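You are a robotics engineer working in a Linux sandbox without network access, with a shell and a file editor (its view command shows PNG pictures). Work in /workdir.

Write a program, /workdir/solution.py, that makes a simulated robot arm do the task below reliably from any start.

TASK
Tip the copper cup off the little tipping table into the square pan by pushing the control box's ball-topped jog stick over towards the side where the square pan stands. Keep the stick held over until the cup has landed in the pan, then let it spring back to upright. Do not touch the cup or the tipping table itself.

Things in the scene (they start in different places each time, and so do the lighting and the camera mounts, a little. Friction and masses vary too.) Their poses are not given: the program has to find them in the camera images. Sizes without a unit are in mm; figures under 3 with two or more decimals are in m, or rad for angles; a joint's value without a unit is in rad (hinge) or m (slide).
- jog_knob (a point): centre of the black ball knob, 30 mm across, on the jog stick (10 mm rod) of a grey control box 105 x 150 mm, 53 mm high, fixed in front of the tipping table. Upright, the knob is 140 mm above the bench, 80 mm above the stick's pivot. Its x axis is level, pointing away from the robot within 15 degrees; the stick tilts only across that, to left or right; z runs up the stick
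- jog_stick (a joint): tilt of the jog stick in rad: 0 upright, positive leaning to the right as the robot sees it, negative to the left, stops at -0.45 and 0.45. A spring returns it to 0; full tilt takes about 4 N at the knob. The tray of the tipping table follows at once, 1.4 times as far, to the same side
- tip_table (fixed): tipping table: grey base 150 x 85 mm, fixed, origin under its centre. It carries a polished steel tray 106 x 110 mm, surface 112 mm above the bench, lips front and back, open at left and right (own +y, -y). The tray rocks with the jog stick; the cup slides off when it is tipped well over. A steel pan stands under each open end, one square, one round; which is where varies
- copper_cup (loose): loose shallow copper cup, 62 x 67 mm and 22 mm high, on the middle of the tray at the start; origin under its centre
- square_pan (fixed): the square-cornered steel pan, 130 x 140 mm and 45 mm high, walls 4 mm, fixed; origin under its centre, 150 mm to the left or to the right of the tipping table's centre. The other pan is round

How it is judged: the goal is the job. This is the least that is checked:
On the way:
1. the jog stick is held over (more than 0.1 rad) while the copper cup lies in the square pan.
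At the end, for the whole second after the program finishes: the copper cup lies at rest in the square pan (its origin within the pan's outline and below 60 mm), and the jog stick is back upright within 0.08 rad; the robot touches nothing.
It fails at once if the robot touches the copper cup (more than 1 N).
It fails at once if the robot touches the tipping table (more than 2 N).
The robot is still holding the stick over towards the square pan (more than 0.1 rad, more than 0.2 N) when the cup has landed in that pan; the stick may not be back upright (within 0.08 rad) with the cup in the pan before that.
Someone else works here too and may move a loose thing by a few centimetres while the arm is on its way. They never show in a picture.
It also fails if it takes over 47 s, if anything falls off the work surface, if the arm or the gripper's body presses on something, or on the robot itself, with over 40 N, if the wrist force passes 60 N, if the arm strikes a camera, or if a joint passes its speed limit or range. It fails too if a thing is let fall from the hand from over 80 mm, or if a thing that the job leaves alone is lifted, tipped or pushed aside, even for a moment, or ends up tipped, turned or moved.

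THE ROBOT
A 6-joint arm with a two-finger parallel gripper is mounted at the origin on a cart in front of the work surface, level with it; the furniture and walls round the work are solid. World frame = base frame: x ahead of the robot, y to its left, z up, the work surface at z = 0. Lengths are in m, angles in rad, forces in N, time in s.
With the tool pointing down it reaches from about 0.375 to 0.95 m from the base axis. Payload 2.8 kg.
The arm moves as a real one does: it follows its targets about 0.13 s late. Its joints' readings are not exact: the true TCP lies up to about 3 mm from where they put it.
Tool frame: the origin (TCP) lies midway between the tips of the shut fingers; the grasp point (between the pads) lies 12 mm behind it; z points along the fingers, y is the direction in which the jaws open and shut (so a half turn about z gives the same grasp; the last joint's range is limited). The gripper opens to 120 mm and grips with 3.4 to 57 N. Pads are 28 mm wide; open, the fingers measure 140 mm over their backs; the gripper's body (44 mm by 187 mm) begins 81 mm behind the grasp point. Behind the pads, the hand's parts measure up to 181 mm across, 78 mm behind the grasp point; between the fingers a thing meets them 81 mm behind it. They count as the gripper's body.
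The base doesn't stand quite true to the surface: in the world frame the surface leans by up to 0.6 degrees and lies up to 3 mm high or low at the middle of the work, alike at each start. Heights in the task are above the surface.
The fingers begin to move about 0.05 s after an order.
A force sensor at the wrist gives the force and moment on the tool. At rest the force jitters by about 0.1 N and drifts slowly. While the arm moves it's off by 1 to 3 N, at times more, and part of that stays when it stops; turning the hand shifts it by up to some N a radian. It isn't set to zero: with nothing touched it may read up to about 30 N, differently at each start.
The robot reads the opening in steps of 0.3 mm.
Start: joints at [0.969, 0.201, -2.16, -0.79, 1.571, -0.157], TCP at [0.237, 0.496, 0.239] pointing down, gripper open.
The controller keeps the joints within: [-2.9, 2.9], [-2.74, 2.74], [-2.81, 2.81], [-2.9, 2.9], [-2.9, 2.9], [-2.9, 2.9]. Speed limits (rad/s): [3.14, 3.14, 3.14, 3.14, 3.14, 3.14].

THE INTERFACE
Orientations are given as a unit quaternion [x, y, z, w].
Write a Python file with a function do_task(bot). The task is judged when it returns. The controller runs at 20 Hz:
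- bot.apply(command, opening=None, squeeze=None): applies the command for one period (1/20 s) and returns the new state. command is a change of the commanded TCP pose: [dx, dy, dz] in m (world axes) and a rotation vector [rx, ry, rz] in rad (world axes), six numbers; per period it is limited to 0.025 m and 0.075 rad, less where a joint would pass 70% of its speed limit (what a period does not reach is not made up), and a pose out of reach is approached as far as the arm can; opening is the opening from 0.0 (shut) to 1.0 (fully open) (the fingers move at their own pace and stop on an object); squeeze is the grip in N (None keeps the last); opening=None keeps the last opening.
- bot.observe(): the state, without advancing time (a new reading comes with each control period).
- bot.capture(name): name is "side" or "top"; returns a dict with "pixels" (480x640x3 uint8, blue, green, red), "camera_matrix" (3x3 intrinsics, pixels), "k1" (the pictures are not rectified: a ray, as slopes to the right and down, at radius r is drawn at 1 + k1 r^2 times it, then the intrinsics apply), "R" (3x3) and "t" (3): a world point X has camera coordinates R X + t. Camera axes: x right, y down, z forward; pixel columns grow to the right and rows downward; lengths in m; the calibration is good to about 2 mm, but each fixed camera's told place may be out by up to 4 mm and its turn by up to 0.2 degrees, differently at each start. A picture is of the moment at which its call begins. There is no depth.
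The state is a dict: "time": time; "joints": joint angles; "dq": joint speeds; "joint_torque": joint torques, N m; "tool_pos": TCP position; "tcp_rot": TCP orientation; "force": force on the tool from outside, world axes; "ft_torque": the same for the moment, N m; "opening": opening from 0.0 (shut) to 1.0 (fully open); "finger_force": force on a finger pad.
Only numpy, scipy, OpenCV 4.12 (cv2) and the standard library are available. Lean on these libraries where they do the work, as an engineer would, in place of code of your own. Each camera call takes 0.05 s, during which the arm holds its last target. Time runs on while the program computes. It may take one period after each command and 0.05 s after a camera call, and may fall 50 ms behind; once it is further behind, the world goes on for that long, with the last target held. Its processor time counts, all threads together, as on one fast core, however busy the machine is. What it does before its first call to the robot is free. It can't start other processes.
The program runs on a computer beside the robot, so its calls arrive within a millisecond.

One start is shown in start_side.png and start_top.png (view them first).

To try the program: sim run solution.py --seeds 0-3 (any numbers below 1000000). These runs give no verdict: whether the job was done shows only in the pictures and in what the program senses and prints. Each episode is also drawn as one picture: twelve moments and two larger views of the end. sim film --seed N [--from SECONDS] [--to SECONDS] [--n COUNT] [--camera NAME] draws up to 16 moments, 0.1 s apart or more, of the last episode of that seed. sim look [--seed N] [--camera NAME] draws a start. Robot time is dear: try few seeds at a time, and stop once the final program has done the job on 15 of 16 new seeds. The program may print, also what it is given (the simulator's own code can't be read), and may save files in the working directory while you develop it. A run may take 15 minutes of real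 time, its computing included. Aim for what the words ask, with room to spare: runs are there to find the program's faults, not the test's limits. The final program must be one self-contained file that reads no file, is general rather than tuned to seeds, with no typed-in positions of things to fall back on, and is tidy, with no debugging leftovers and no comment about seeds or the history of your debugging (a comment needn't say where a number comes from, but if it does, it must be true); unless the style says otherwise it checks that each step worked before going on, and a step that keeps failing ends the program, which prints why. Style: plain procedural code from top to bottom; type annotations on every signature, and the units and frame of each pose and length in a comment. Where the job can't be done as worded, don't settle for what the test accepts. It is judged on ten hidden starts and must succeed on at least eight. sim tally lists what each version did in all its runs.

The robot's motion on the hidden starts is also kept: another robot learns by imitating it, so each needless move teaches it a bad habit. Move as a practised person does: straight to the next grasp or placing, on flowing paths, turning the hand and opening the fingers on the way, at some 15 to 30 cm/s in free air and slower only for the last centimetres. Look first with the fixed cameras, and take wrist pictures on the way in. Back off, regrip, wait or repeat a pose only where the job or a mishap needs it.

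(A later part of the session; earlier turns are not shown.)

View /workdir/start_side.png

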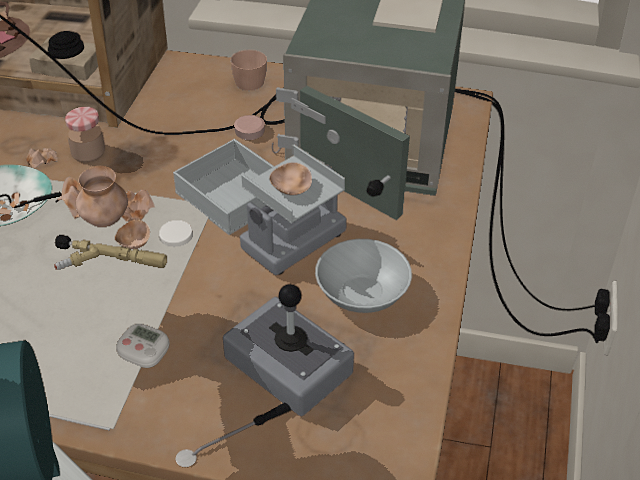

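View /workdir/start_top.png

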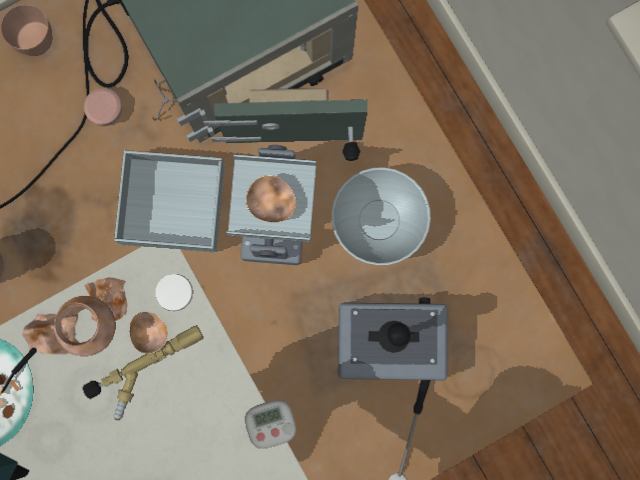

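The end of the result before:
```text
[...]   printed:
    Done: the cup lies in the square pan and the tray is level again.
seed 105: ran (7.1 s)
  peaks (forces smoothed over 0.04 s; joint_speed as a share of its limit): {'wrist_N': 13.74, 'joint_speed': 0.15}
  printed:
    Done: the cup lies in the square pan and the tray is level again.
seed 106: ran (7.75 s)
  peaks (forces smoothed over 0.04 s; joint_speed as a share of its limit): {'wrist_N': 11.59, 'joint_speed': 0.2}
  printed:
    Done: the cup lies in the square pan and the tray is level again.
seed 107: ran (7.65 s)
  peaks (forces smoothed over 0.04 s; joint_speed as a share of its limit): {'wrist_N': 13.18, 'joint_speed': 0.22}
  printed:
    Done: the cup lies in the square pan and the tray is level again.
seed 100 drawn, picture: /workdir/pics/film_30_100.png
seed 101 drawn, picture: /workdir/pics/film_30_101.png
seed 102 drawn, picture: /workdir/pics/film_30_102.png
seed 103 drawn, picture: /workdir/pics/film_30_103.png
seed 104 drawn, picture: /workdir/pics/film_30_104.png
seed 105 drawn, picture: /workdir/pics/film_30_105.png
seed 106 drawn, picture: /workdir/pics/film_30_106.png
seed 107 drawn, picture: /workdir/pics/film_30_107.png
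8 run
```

```bash
cd /workdir; sim run solution.py --seeds 108-115 | grep -v drawn; python3 - <<'E'
import cv2,glob,numpy as np
f=[cv2.imread(glob.glob(f"pics/film_*_{i}.png")[0]) for i in range(100,116)]
ims=[np.hstack([x[775:1075,80:480],x[775:1075,740:1060]]) for x in f]
for n,k in(("a",0),("b",8)):
    cv2.imwrite(n+".png",np.vstack([np.hstack(ims[k+i:k+i+2]) for i in range(0,8,2)]))
E
```

View /workdir/a.png

View /workdir/b.png

```bash
cd /workdir; sim tally; cat solution.py
```

```text
seed 108: ran (7.25 s, 0.05 s of it while the program computed)
  peaks (forces smoothed over 0.04 s; joint_speed as a share of its limit): {'wrist_N': 13.75, 'joint_speed': 0.17}
  printed:
    Done: the cup lies in the square pan and the tray is level again.
seed 109: ran (6.85 s)
  peaks (forces smoothed over 0.04 s; joint_speed as a share of its limit): {'wrist_N': 13.39, 'joint_speed': 0.16}
  printed:
    Done: the cup lies in the square pan and the tray is level again.
seed 110: ran (7.6 s)
  peaks (forces smoothed over 0.04 s; joint_speed as a share of its limit): {'wrist_N': 12.82, 'joint_speed': 0.22}
  printed:
    Done: the cup lies in the square pan and the tray is level again.
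seed 111: ran (7.6 s)
  peaks (forces smoothed over 0.04 s; joint_speed as a share of its limit): {'wrist_N': 13.19, 'joint_speed': 0.19}
  printed:
    Done: the cup lies in the square pan and the tray is level again.
seed 112: ran (7.25 s)
  peaks (forces smoothed over 0.04 s; joint_speed as a share of its limit): {'wrist_N': 17.71, 'joint_speed': 0.16}
  printed:
    Done: the cup lies in the square pan and the tray is level again.
seed 113: ran (7.85 s)
  peaks (forces smoothed over 0.04 s; joint_speed as a share of its limit): {'wrist_N': 11.85, 'joint_speed': 0.19}
  printed:
    Done: the cup lies in the square pan and the tray is level again.
seed 114: ran (7.7 s)
  peaks (forces smoothed over 0.04 s; joint_speed as a share of its limit): {'wrist_N': 12.74, 'joint_speed': 0.19}
  printed:
    Done: the cup lies in the square pan and the tray is level again.
seed 115: ran (7.5 s)
  peaks (forces smoothed over 0.04 s; joint_speed as a share of its limit): {'wrist_N': 12.54, 'joint_speed': 0.21}
  printed:
    Done: the cup lies in the square pan and the tray is level again.
8 run
```

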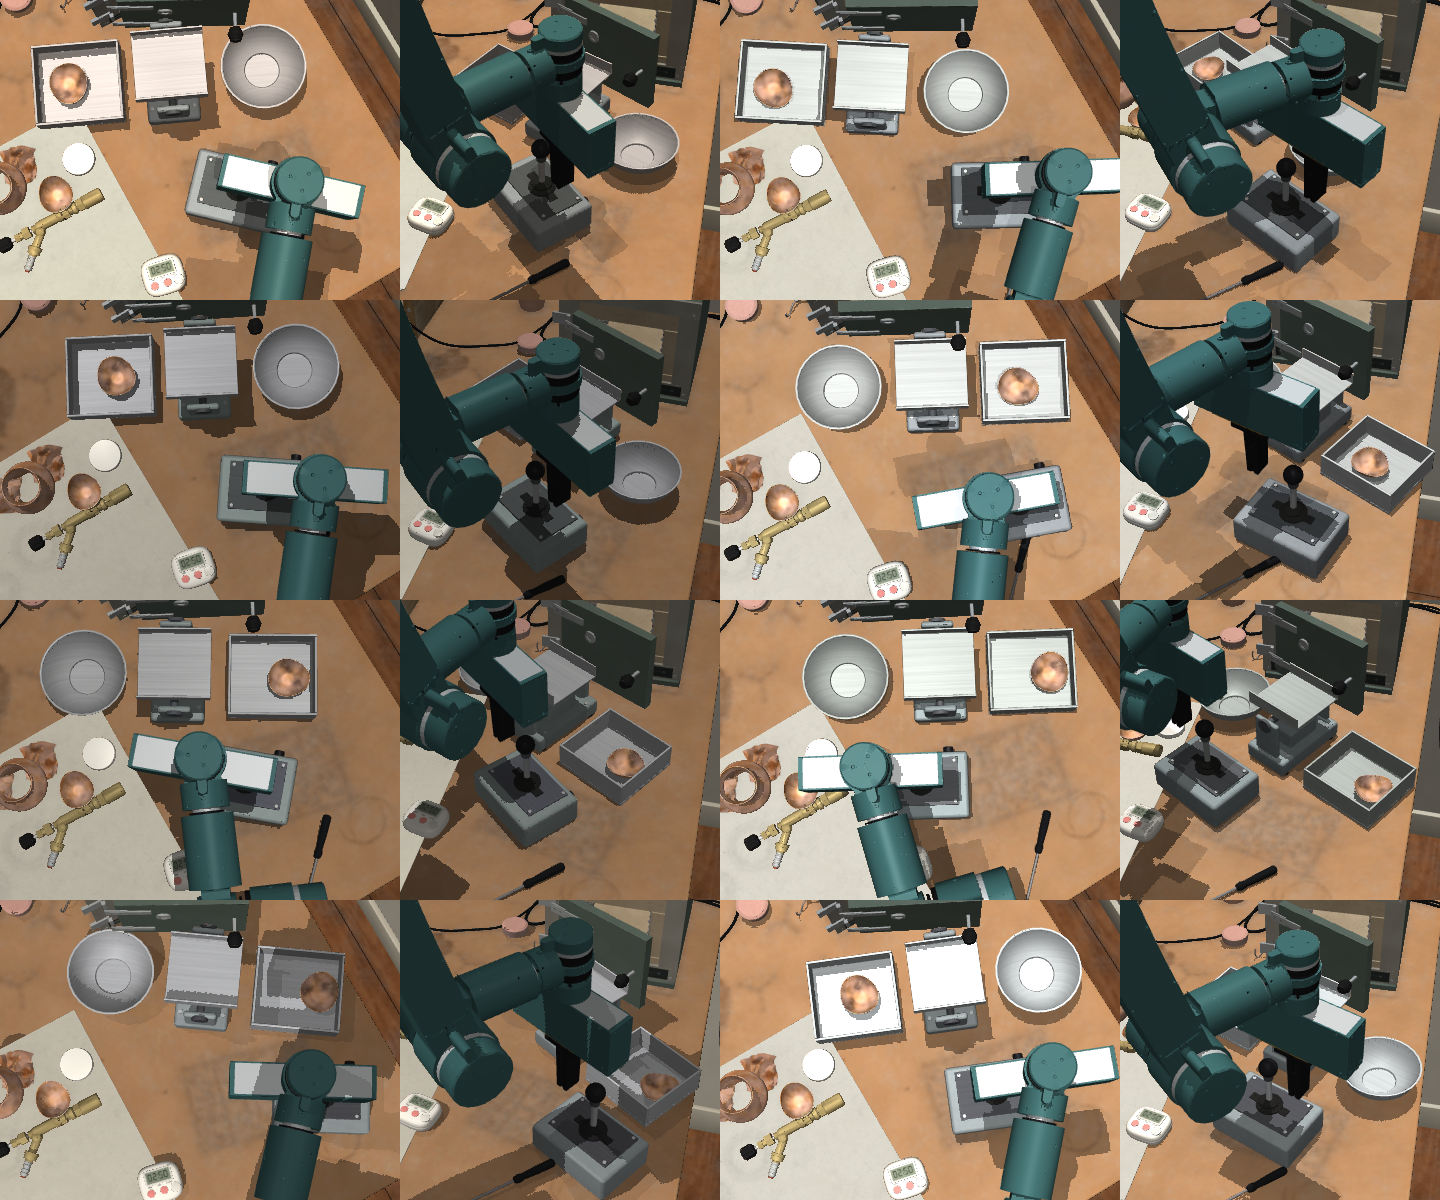

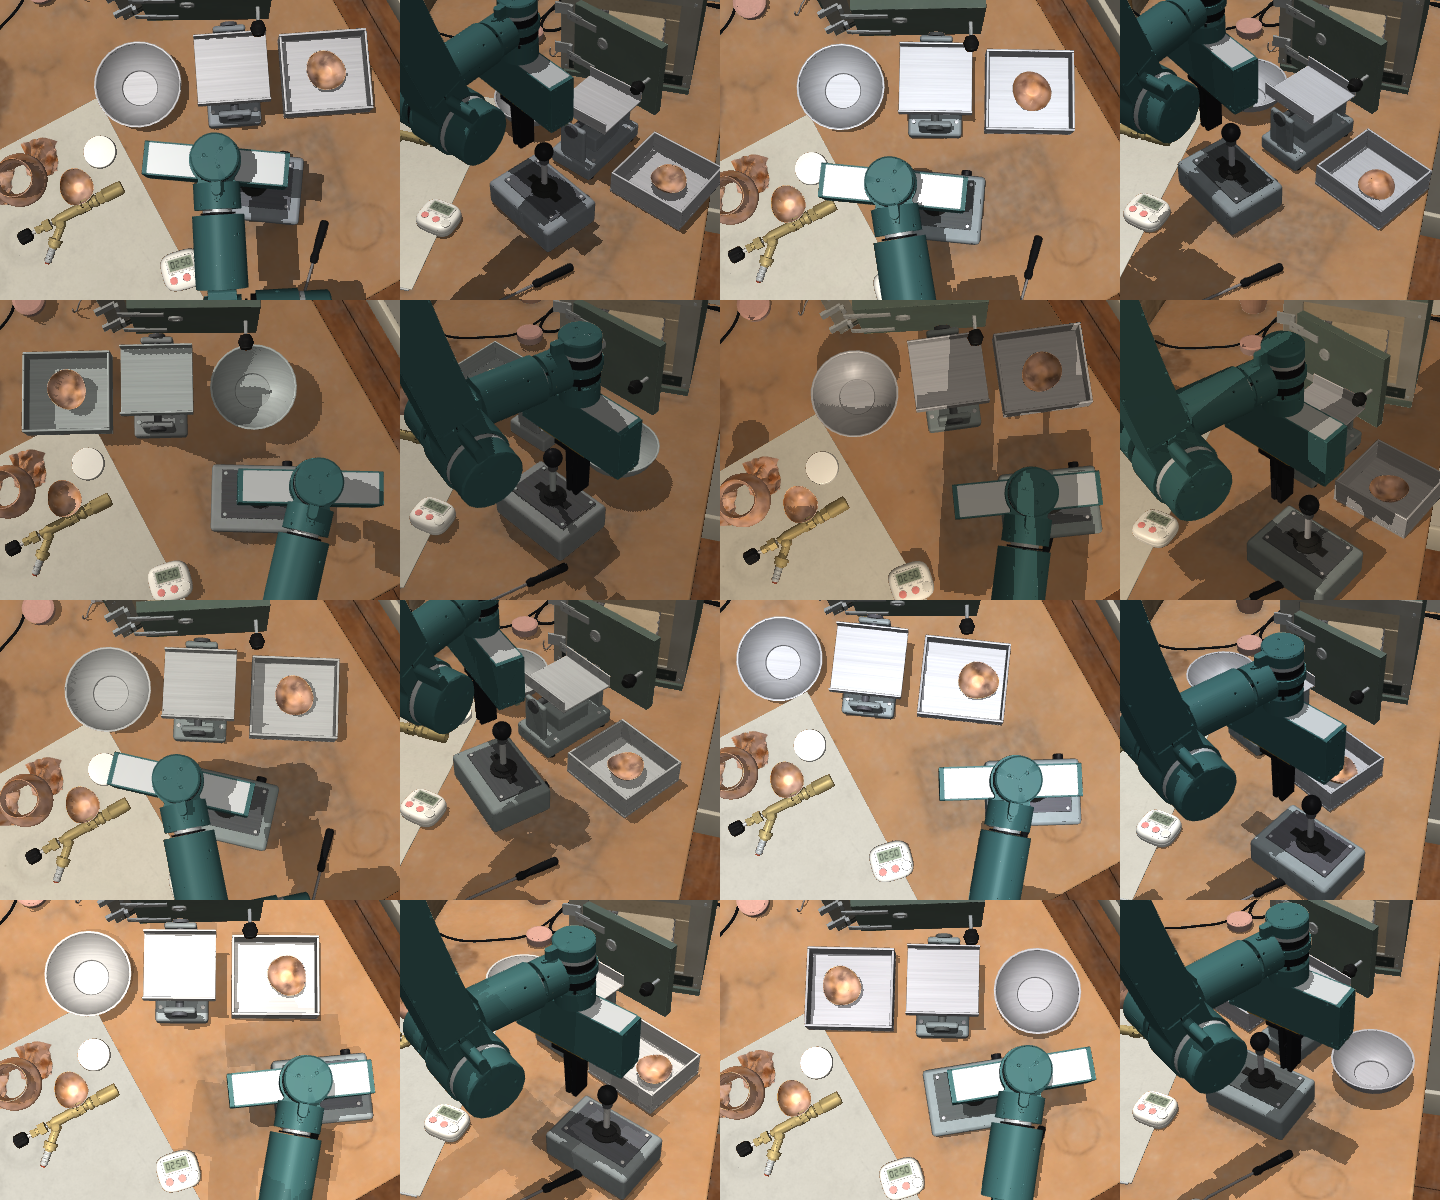

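```text
version 1, grab.py: 3 runs, on seeds 0-2; peak wrist force 1 N, highest fall 0 mm
version 2, grab.py: 13 runs, on seeds 3-15; peak wrist force 1 N, highest fall 0 mm
version 3, exp.py: 2 runs, on seeds 0-1; peak wrist force 16 N, highest fall 50 mm
version 4, dbg.py: 4 runs, on seeds 10-13; peak wrist force 16 N, highest fall 48 mm
version 5, solution.py as it stands: 16 runs, on seeds 100-115; peak wrist force 18 N, highest fall 58 mm
"""Tip the copper cup into the square pan by pushing the jog stick over.

Lengths are in m, angles in rad, forces in N and times in s. Positions and
directions are in the world frame (x ahead, y left, z up) unless a comment says
otherwise; a yaw is a turn about world z.
"""
from typing import Any, Optional

import cv2
import numpy as np
from scipy.interpolate import BPoly
from scipy.spatial.transform import Rotation

# The things. Sizes are (x, y) in m in the thing's own frame, heights in m above the bench.
BOX_SIZE = (0.105, 0.150)
BOX_EDGE_HEIGHT = 0.045   # the outline seen from above lies below the rounded top edge
TRAY_SIZE = (0.106, 0.110)
TRAY_HEIGHT = 0.112
PAN_SIZE = (0.130, 0.140)
PAN_HEIGHT = 0.045
PAN_WALL = 0.004          # m
PAN_OFFSET = 0.150        # m from the table's centre, along the table's y axis
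CUP_RADIUS = 0.032        # m
CUP_HEIGHT = 0.022        # m
KNOB_RADIUS = 0.015       # m
KNOB_HEIGHT = 0.140
STICK_LENGTH = 0.080      # m, pivot to knob centre
STICK_OFFSET = 0.006      # m along the box's x axis from its centre, measured in top pictures
STICK_STOP = 0.45         # rad

# Vision.
COARSE_CELL = 0.004       # m per cell of a plan view, for searching
FINE_CELL = 0.001         # m per cell of a plan view, for measuring
EDGE_BAND = 0.008         # m, width of the strips compared on either side of an outline
VIEW_REACH = 0.35         # m, half the side of the square searched under the top camera
KNOB_SEARCH = 0.020       # m, how far the two cameras may disagree about the knob
COARSE_YAWS = np.radians(np.arange(-24, 25, 4))
FINE_YAWS = np.radians(np.arange(-4, 5))
MIN_OUTLINE_SCORE = 0.35  # 1 is a grey outline with bench colour all round it
MIN_PAN_LEAD = 0.15       # score by which the square pan must beat the round one
MIN_KNOB_CONTRAST = 0.15  # log brightness ratio, surroundings to knob
MIN_CUP_SHARE = 0.5       # share of the cup's plan area that must show inside the pan
CUP_STILL = 0.002         # m, most that a landed cup moves over three pictures
TRAY_BACK = 0.003         # m, most that the level tray's outline differs from where it began

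# Motion.
PERIOD = 0.05             # s
START_TARGET = np.array([0.237, 0.496, 0.239])  # m, world: the TCP as commanded at the start, tool down
FINGER_THICKNESS = 0.010  # m along tool y, from the TCP to the back of a shut finger
TIP_DEPTH = 0.021         # m of the fingertips below the upright knob's centre
LEAD_IN = 0.012           # m between finger and knob where the straight push begins
FEEL_LENGTH = 0.010       # m short of the stick's expected stop, from where the push is slow
OVERRUN = 0.015           # m past the expected stop, where the push ends at the latest
CLEARANCE = 0.030         # m between finger and knob at the end
ON_PATH = 0.012           # m across the push, most that the TCP may be off at the lead-in
TRAVEL_SPEED = 0.20       # m/s, mean over the approach
PUSH_SPEED = 0.06         # m/s
FEEL_SPEED = 0.015        # m/s, near the stick's stop
PUSH_BRAKING = 0.2        # m/s^2
RELEASE_TIME = 0.9        # s
LANDING_TIME = 3.0        # s allowed for the cup to slide off and settle
RETURN_TIME = 2.0         # s allowed for the spring to level the tray
SQUEEZE = 30.0            # N, keeps the fingers shut against the knob
STICK_FELT = 2.0          # N, least resistance of a stick that is held over
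STOP_FORCES = (7.0, 16.0)  # N taken to mean the stick's stop: first try, firmer second try
BUMP_FORCE = 15.0         # N, a collision in what should be free air


def leftward(yaw: float) -> np.ndarray:
    """The y axis (unit vector, world) of a level frame with this yaw (rad)."""
    return np.array([-np.sin(yaw), np.cos(yaw), 0.0])


def project(shot: dict, points: np.ndarray) -> np.ndarray:
    """Pixels (column, row) at which world points (..., 3; m) are drawn."""
    local = points @ np.asarray(shot["R"]).T + shot["t"]  # m, camera frame
    slopes = local[..., :2] / local[..., 2:]
    slopes = slopes * (1 + shot["k1"] * (slopes ** 2).sum(axis=-1, keepdims=True))
    matrix = np.asarray(shot["camera_matrix"])
    return slopes @ matrix[:2, :2].T + matrix[:2, 2]


def sample(shot: dict, points: np.ndarray) -> np.ndarray:
    """Colours (blue, green, red) seen at a grid of world points (rows, columns, 3; m)."""
    pixels = project(shot, points).astype(np.float32)
    colours = cv2.remap(shot["pixels"], pixels, None, cv2.INTER_LINEAR, borderMode=cv2.BORDER_REPLICATE)
    return colours.astype(np.float32)


def plan_view(shot: dict, centre: np.ndarray, reach: float, cell: float) -> tuple[np.ndarray, np.ndarray]:
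    """Resample a picture on the level square within reach (m) of centre (m, world).

    Returns the colours and each cell's world point (m); rows run along x, columns along y.
    """
    points = centre + cell_offsets(reach, cell)
    return sample(shot, points), points


def cell_offsets(reach: float, cell: float) -> np.ndarray:
    """Level square grid of offsets (m, world axes), cell (m) apart, out to reach (m)."""
    count = round(reach / cell)
    x, y = np.mgrid[-count:count + 1, -count:count + 1] * cell
    return np.dstack([x, y, np.zeros_like(x)])


def greyness(colours: np.ndarray) -> np.ndarray:
    """1 for steel, grey and black, 0 for the reddish bench and copper, in light or shadow."""
    blue, red = colours[..., 0], colours[..., 2]
    warmth = (red - blue) / (red + blue + 1)
    return np.clip((0.18 - warmth) / 0.12, 0, 1)


def beyond_outline(offsets: np.ndarray, size: tuple[float, float], yaw: float) -> np.ndarray:
    """How far (m) offsets (m, world axes) lie outside a centred rectangle; negative inside."""
    local = offsets @ Rotation.from_euler("z", yaw).as_matrix()  # m, rectangle's frame
    return np.maximum(np.abs(local[..., 0]) - size[0] / 2, np.abs(local[..., 1]) - size[1] / 2)


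def edge_kernel(beyond: np.ndarray, band: float) -> np.ndarray:
    """Weights for the mean just inside an outline less the mean just outside it."""
    wave = -np.sin(np.pi * np.clip(beyond / band, -1, 1))
    inner, outer = np.maximum(wave, 0), np.maximum(-wave, 0)
    return (inner / inner.sum() - outer / outer.sum()).astype(np.float32)


def best_match(image: np.ndarray, kernel: np.ndarray) -> tuple[float, tuple[int, int]]:
    """Highest response to a square kernel, and the (row, column) of its centre there."""
    _, score, _, (column, row) = cv2.minMaxLoc(cv2.matchTemplate(image, kernel, cv2.TM_CCORR))
    return score, (row + len(kernel) // 2, column + len(kernel) // 2)


def match_outline(shot: dict, size: tuple[float, float], near: np.ndarray, spread: float, yaws: np.ndarray,
                  cell: float, with_cup: bool = False) -> tuple[float, np.ndarray, float]:
    """Best level grey rectangle of a size (m) within spread (m) of near (m, world).

    With with_cup it must have copper at its middle. Returns its score, centre (m, world) and yaw (rad).
    """
    band = min(EDGE_BAND, 4 * cell)  # m
    reach = np.hypot(*size) / 2 + band  # m
    colours, points = plan_view(shot, near, spread + reach, cell)
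    grey, offsets = greyness(colours), cell_offsets(reach, cell)
    cup_kernel = edge_kernel(CUP_RADIUS - np.linalg.norm(offsets, axis=-1), CUP_RADIUS * 2 / 3)
    matches = []
    for yaw in yaws:
        kernel = edge_kernel(beyond_outline(offsets, size, yaw), band)
        score, place = best_match(grey, (kernel + cup_kernel) / 2 if with_cup else kernel)
        matches.append((score, points[place], float(yaw)))
    return max(matches, key=lambda match: match[0])


def find_rectangle(top: dict, name: str, size: tuple[float, float], height: float,
                   with_cup: bool = False) -> tuple[np.ndarray, float]:
    """Centre (m, world) and yaw (rad) of a rectangle of a size (m) at a height (m), anywhere in view."""
    rotation = np.asarray(top["R"])
    camera, axis = -rotation.T @ top["t"], rotation[2]  # m, world; unit vector, world
    middle = camera + axis * (height - camera[2]) / axis[2]  # m, world
    _, centre, yaw = match_outline(top, size, middle, VIEW_REACH, COARSE_YAWS, COARSE_CELL, with_cup)
    score, centre, yaw = match_outline(top, size, centre, 3 * COARSE_CELL, yaw + FINE_YAWS, FINE_CELL)
    if score < MIN_OUTLINE_SCORE:
        raise RuntimeError(f"the {name} is not to be seen (outline score {score:.2f})")
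    return centre, yaw


def find_square_pan(top: dict, tray: np.ndarray, yaw: float) -> tuple[int, np.ndarray]:
    """Side (+1 left, -1 right) and rim centre (m, world) of the square pan.

    tray is the tray's centre (m, world) and yaw its yaw (rad).
    """
    scores, centres = {}, {}
    for side in (1, -1):
        near = tray + side * PAN_OFFSET * leftward(yaw) + [0, 0, PAN_HEIGHT - TRAY_HEIGHT]  # m, world
        scores[side], centres[side], _ = match_outline(
            top, PAN_SIZE, near, 3 * COARSE_CELL, yaw + FINE_YAWS, COARSE_CELL / 2)
    side = max(scores, key=scores.get)
    if scores[side] < MIN_OUTLINE_SCORE or scores[side] - scores[-side] < MIN_PAN_LEAD:
        raise RuntimeError(f"cannot tell which pan is square (left {scores[1]:.2f}, right {scores[-1]:.2f})")
    return side, centres[side]


def find_knob(side_shot: dict, expected: np.ndarray) -> np.ndarray:
    """Centre (m, world) of the upright knob as the side camera sees it, near expected (m, world)."""
    rotation = np.asarray(side_shot["R"])
    ray = expected + rotation.T @ side_shot["t"]
    ray /= np.linalg.norm(ray)

    # On a plane square to the line of sight, the ball is a dark disc of its true size.
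    facing, _ = Rotation.align_vectors([ray], [[0, 0, 1]])
    cell, band = FINE_CELL / 2, KNOB_RADIUS / 3  # m
    points = expected + cell_offsets(KNOB_SEARCH + KNOB_RADIUS + band, cell) @ facing.as_matrix().T
    darkness = -np.log(sample(side_shot, points).mean(axis=-1) + 10)
    radii = np.linalg.norm(cell_offsets(KNOB_RADIUS + band, cell), axis=-1)  # m
    contrast, place = best_match(darkness, edge_kernel(radii - KNOB_RADIUS, band))
    if contrast < MIN_KNOB_CONTRAST:
        raise RuntimeError(f"no ball knob is to be seen over the control box (contrast {contrast:.2f})")
    return points[place] + ray * (KNOB_HEIGHT - points[place][2]) / ray[2]


def locate_stick(top: dict, side_shot: dict) -> tuple[np.ndarray, float]:
    """Centre (m, world) and yaw (rad) of the upright knob, from both cameras."""
    box, yaw = find_rectangle(top, "control box", BOX_SIZE, BOX_EDGE_HEIGHT)
    box_to_knob = [STICK_OFFSET, 0, KNOB_HEIGHT - BOX_EDGE_HEIGHT]  # m, box frame
    from_top = box + Rotation.from_euler("z", yaw).apply(box_to_knob)  # m, world
    from_side = find_knob(side_shot, from_top)  # m, world
    # The slanting view is the more sensitive to errors of height, so it counts for less.
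    return 0.65 * from_top + 0.35 * from_side, yaw


def find_cup_in_pan(top: dict, pan: np.ndarray, yaw: float) -> Optional[np.ndarray]:
    """Where (m, world, at rim height) the cup shows in the pan, or None.

    pan is the centre of the pan's rim (m, world) and yaw its yaw (rad).
    """
    cell = 2 * FINE_CELL  # m
    colours, points = plan_view(top, pan, np.hypot(*PAN_SIZE) / 2, cell)
    copper = (greyness(colours) < 0.5) & (beyond_outline(points - pan, PAN_SIZE, yaw) < -PAN_WALL)
    if copper.sum() * cell ** 2 < MIN_CUP_SHARE * np.pi * CUP_RADIUS ** 2:
        return None
    return points[copper].mean(axis=0)


def sample_curve(controls: list, duration: float) -> np.ndarray:
    """A Bezier curve run through in duration (s), once per period, in the controls' units and frame."""
    curve = BPoly(np.array(controls, dtype=float)[:, None], [0, 1])
    return curve(np.linspace(0, 1, round(duration / PERIOD) + 1))


def approach_path(entry: np.ndarray, push: np.ndarray) -> np.ndarray:
    """TCP targets (m, world) that stay high, swing down and run into entry (m, world) along push."""
    duration = (np.linalg.norm(entry - START_TARGET) + START_TARGET[2] - entry[2]) / TRAVEL_SPEED  # s
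    behind = entry - push * PUSH_SPEED * duration / 6  # m, world; sets the sixth-order curve's end speed
    above = np.array([behind[0], behind[1], START_TARGET[2]])  # m, world
    midway = (START_TARGET + above) / 2  # m, world
    return sample_curve([START_TARGET, START_TARGET, midway, (midway + above) / 2, above, behind, entry], duration)


def approach(bot: Any, entry: np.ndarray, push: np.ndarray, yaw: float) -> np.ndarray:
    """Sweep to entry (m, world), shutting the fingers and turning the hand to yaw (rad) on the way.

    Ends moving along push (unit vector, world). Returns the force reading (N, world) in free air.
    """
    state = bot.observe()
    tool_x = Rotation.from_quat(state["tcp_rot"]).apply([1, 0, 0])  # unit vector, world
    turn = yaw - np.arctan2(tool_x[1], tool_x[0])  # rad about world z
    steps = np.diff(approach_path(entry, push), axis=0)  # m, world
    turns = np.diff(sample_curve([0, 0, turn, turn, turn], len(steps) * PERIOD))  # rad about world z
    forces = [np.array(state["force"])]
    for step, angle in zip(steps, turns):
        state = bot.apply([*step, 0, 0, angle], opening=0.0, squeeze=SQUEEZE)
        forces.append(np.array(state["force"]))
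        if np.linalg.norm(forces[-1] - forces[0]) > BUMP_FORCE:
            raise RuntimeError("the hand met something on its way to the stick")
    miss = np.linalg.norm(np.cross(state["tool_pos"] - entry, push))  # m, across the push
    if miss > ON_PATH:
        raise RuntimeError(f"the hand arrived {miss * 1000:.0f} mm off the line of the push")
    return np.mean(forces[-4:], axis=0)


def push_to_stop(bot: Any, push: np.ndarray, travel: float, free_force: np.ndarray,
                 stop_force: float) -> tuple[float, float]:
    """Push on along push (unit vector, world), slowing near the stop, until stop_force (N) resists.

    travel (m along push) is how far the commanded finger is past the upright knob's side, and
    free_force (N, world) the reading in free air. Returns the new travel and the resistance (N).
    """
    full_travel = STICK_LENGTH * np.sin(STICK_STOP)  # m along push
    resistance = (free_force - bot.observe()["force"]) @ push
    while resistance < stop_force and travel < full_travel + OVERRUN:
        room = max(full_travel - FEEL_LENGTH - travel, 0.0)  # m along push, surely short of the stop
        step = PERIOD * min(PUSH_SPEED, np.sqrt(FEEL_SPEED ** 2 + 2 * PUSH_BRAKING * room))  # m along push
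        resistance = (free_force - bot.apply([*(step * push), 0, 0, 0])["force"]) @ push
        travel += step
    return travel, resistance


def wait_for_landing(bot: Any, pan: np.ndarray, yaw: float) -> bool:
    """Hold still until the cup is seen at rest in the pan (rim centre in m, world; yaw in rad)."""
    deadline = bot.observe()["time"] + LANDING_TIME
    track = []  # m, world: the cup in the last pictures in a row
    while bot.observe()["time"] < deadline:
        cup = find_cup_in_pan(bot.capture("top"), pan, yaw)
        track = [] if cup is None else track[-2:] + [cup]
        if len(track) == 3 and np.ptp(track, axis=0).max() < CUP_STILL:
            return True
        bot.apply(np.zeros(6))
    return False


def release(bot: Any, push: np.ndarray, travel: float) -> None:
    """Draw back against push (unit vector, world) by travel (m) and on until clear of the knob."""
    end = -(travel + CLEARANCE) * push  # m, world axes, from the present target
    for step in np.diff(sample_curve([np.zeros(3), np.zeros(3), end, end], RELEASE_TIME), axis=0):
        bot.apply([*step, 0, 0, 0])


def wait_for_level_tray(bot: Any, tray: np.ndarray, yaw: float) -> bool:
    """Look until the tray is back at its first centre (m, world); yaw (rad) is the table's."""
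    deadline = bot.observe()["time"] + RETURN_TIME
    while bot.observe()["time"] < deadline:
        _, seen, _ = match_outline(bot.capture("top"), TRAY_SIZE, tray, 4 * TRAY_BACK, np.array([yaw]), FINE_CELL)
        if np.linalg.norm(seen - tray) < TRAY_BACK:
            return True
    return False


def tip_cup(bot: Any) -> None:
    """Look, push the stick over, hold it until the cup has landed, and let go."""
    top, side_shot = bot.capture("top"), bot.capture("side")
    tray, table_yaw = find_rectangle(top, "tray with the cup", TRAY_SIZE, TRAY_HEIGHT, with_cup=True)
    side, pan = find_square_pan(top, tray, table_yaw)
    knob, stick_yaw = locate_stick(top, side_shot)
    if tray[0] - knob[0] < (BOX_SIZE[0] + TRAY_SIZE[0]) / 2:
        raise RuntimeError("what looks like the control box is not in front of the tipping table")

    push = side * leftward(stick_yaw)  # unit vector, world
    entry = knob - push * (KNOB_RADIUS + FINGER_THICKNESS + LEAD_IN) - [0, 0, TIP_DEPTH]  # TCP, m, world
    free_force = approach(bot, entry, push, stick_yaw)

    travel = -LEAD_IN  # m along push
    for stop_force in STOP_FORCES:
        travel, resistance = push_to_stop(bot, push, travel, free_force, stop_force)
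        landed = wait_for_landing(bot, pan, table_yaw)
        if landed:
            break
    release(bot, push, travel)
    if not landed:
        raise RuntimeError("the fingers missed the stick" if resistance < STICK_FELT
                           else "the stick was held over, but the cup did not come to rest in the square pan")
    if not wait_for_level_tray(bot, tray, table_yaw):
        raise RuntimeError("the tray is still tipped, so the stick has not sprung back")
    if find_cup_in_pan(bot.capture("top"), pan, table_yaw) is None:
        raise RuntimeError("the cup is no longer to be seen in the square pan")


def do_task(bot: Any) -> None:
    """Do the job and print how it ended."""
    try:
        tip_cup(bot)
    except RuntimeError as error:
        print(f"Stopped: {error}.")
    else:
        print("Done: the cup lies in the square pan and the tray is level again.")
```

```bash
cd /workdir; cp solution.py /tmp/tested.py; sed -i '/^CUP_HEIGHT = /d' solution.py; diff /tmp/tested.py solution.py; grep -c CUP_HEIGHT solution.py; sim run solution.py --seeds 116; sim tally; python3 - <<'E'
import cv2,glob,numpy as np
g=lambda i:cv2.imread(glob.glob(f"pics/film_*_{i}.png")[0])
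z=[cv2.resize(g(i)[900:1020,930:1080],None,fx=4,fy=4,interpolation=cv2.INTER_CUBIC) for i in(108,109)]
cv2.imwrite("a.png",np.vstack([np.hstack(z),g(116)[675:]]))
E
```

View /workdir/a.png

```text
24d23
< CUP_HEIGHT = 0.022        # m
0
seed 116: ran (6.95 s)
  peaks (forces smoothed over 0.04 s; joint_speed as a share of its limit): {'wrist_N': 12.81, 'joint_speed': 0.2}
  printed:
    Done: the cup lies in the square pan and the tray is level again.
seed 116 drawn, picture: /workdir/pics/film_39_116.png
1 run
version 1, grab.py: 3 runs, on seeds 0-2; peak wrist force 1 N, highest fall 0 mm
version 2, grab.py: 13 runs, on seeds 3-15; peak wrist force 1 N, highest fall 0 mm
version 3, exp.py: 2 runs, on seeds 0-1; peak wrist force 16 N, highest fall 50 mm
version 4, dbg.py: 4 runs, on seeds 10-13; peak wrist force 16 N, highest fall 48 mm
version 5, solution.py: 16 runs, on seeds 100-115; peak wrist force 18 N, highest fall 58 mm
version 6, solution.py as it stands: 1 runs, on seeds 116; peak wrist force 13 N, highest fall 51 mm
```

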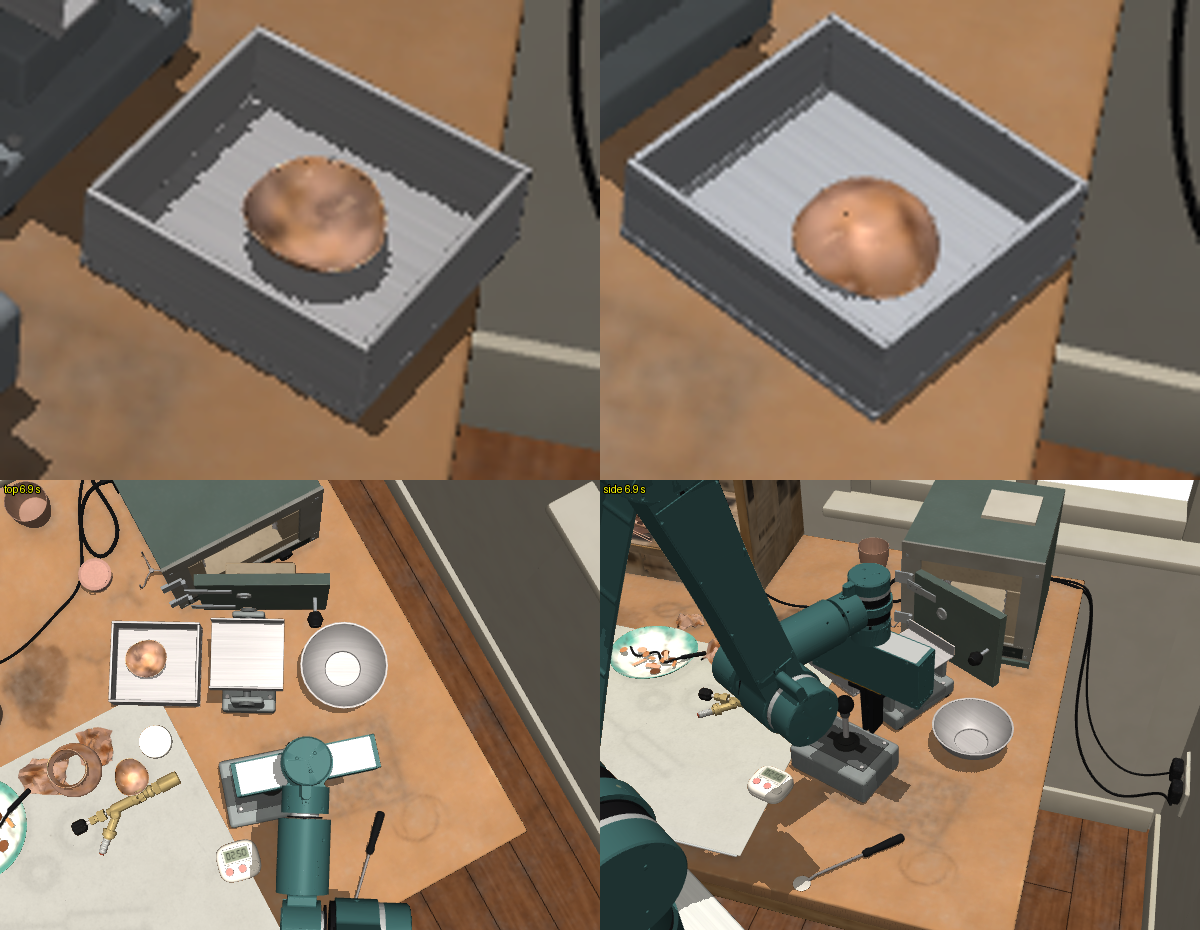

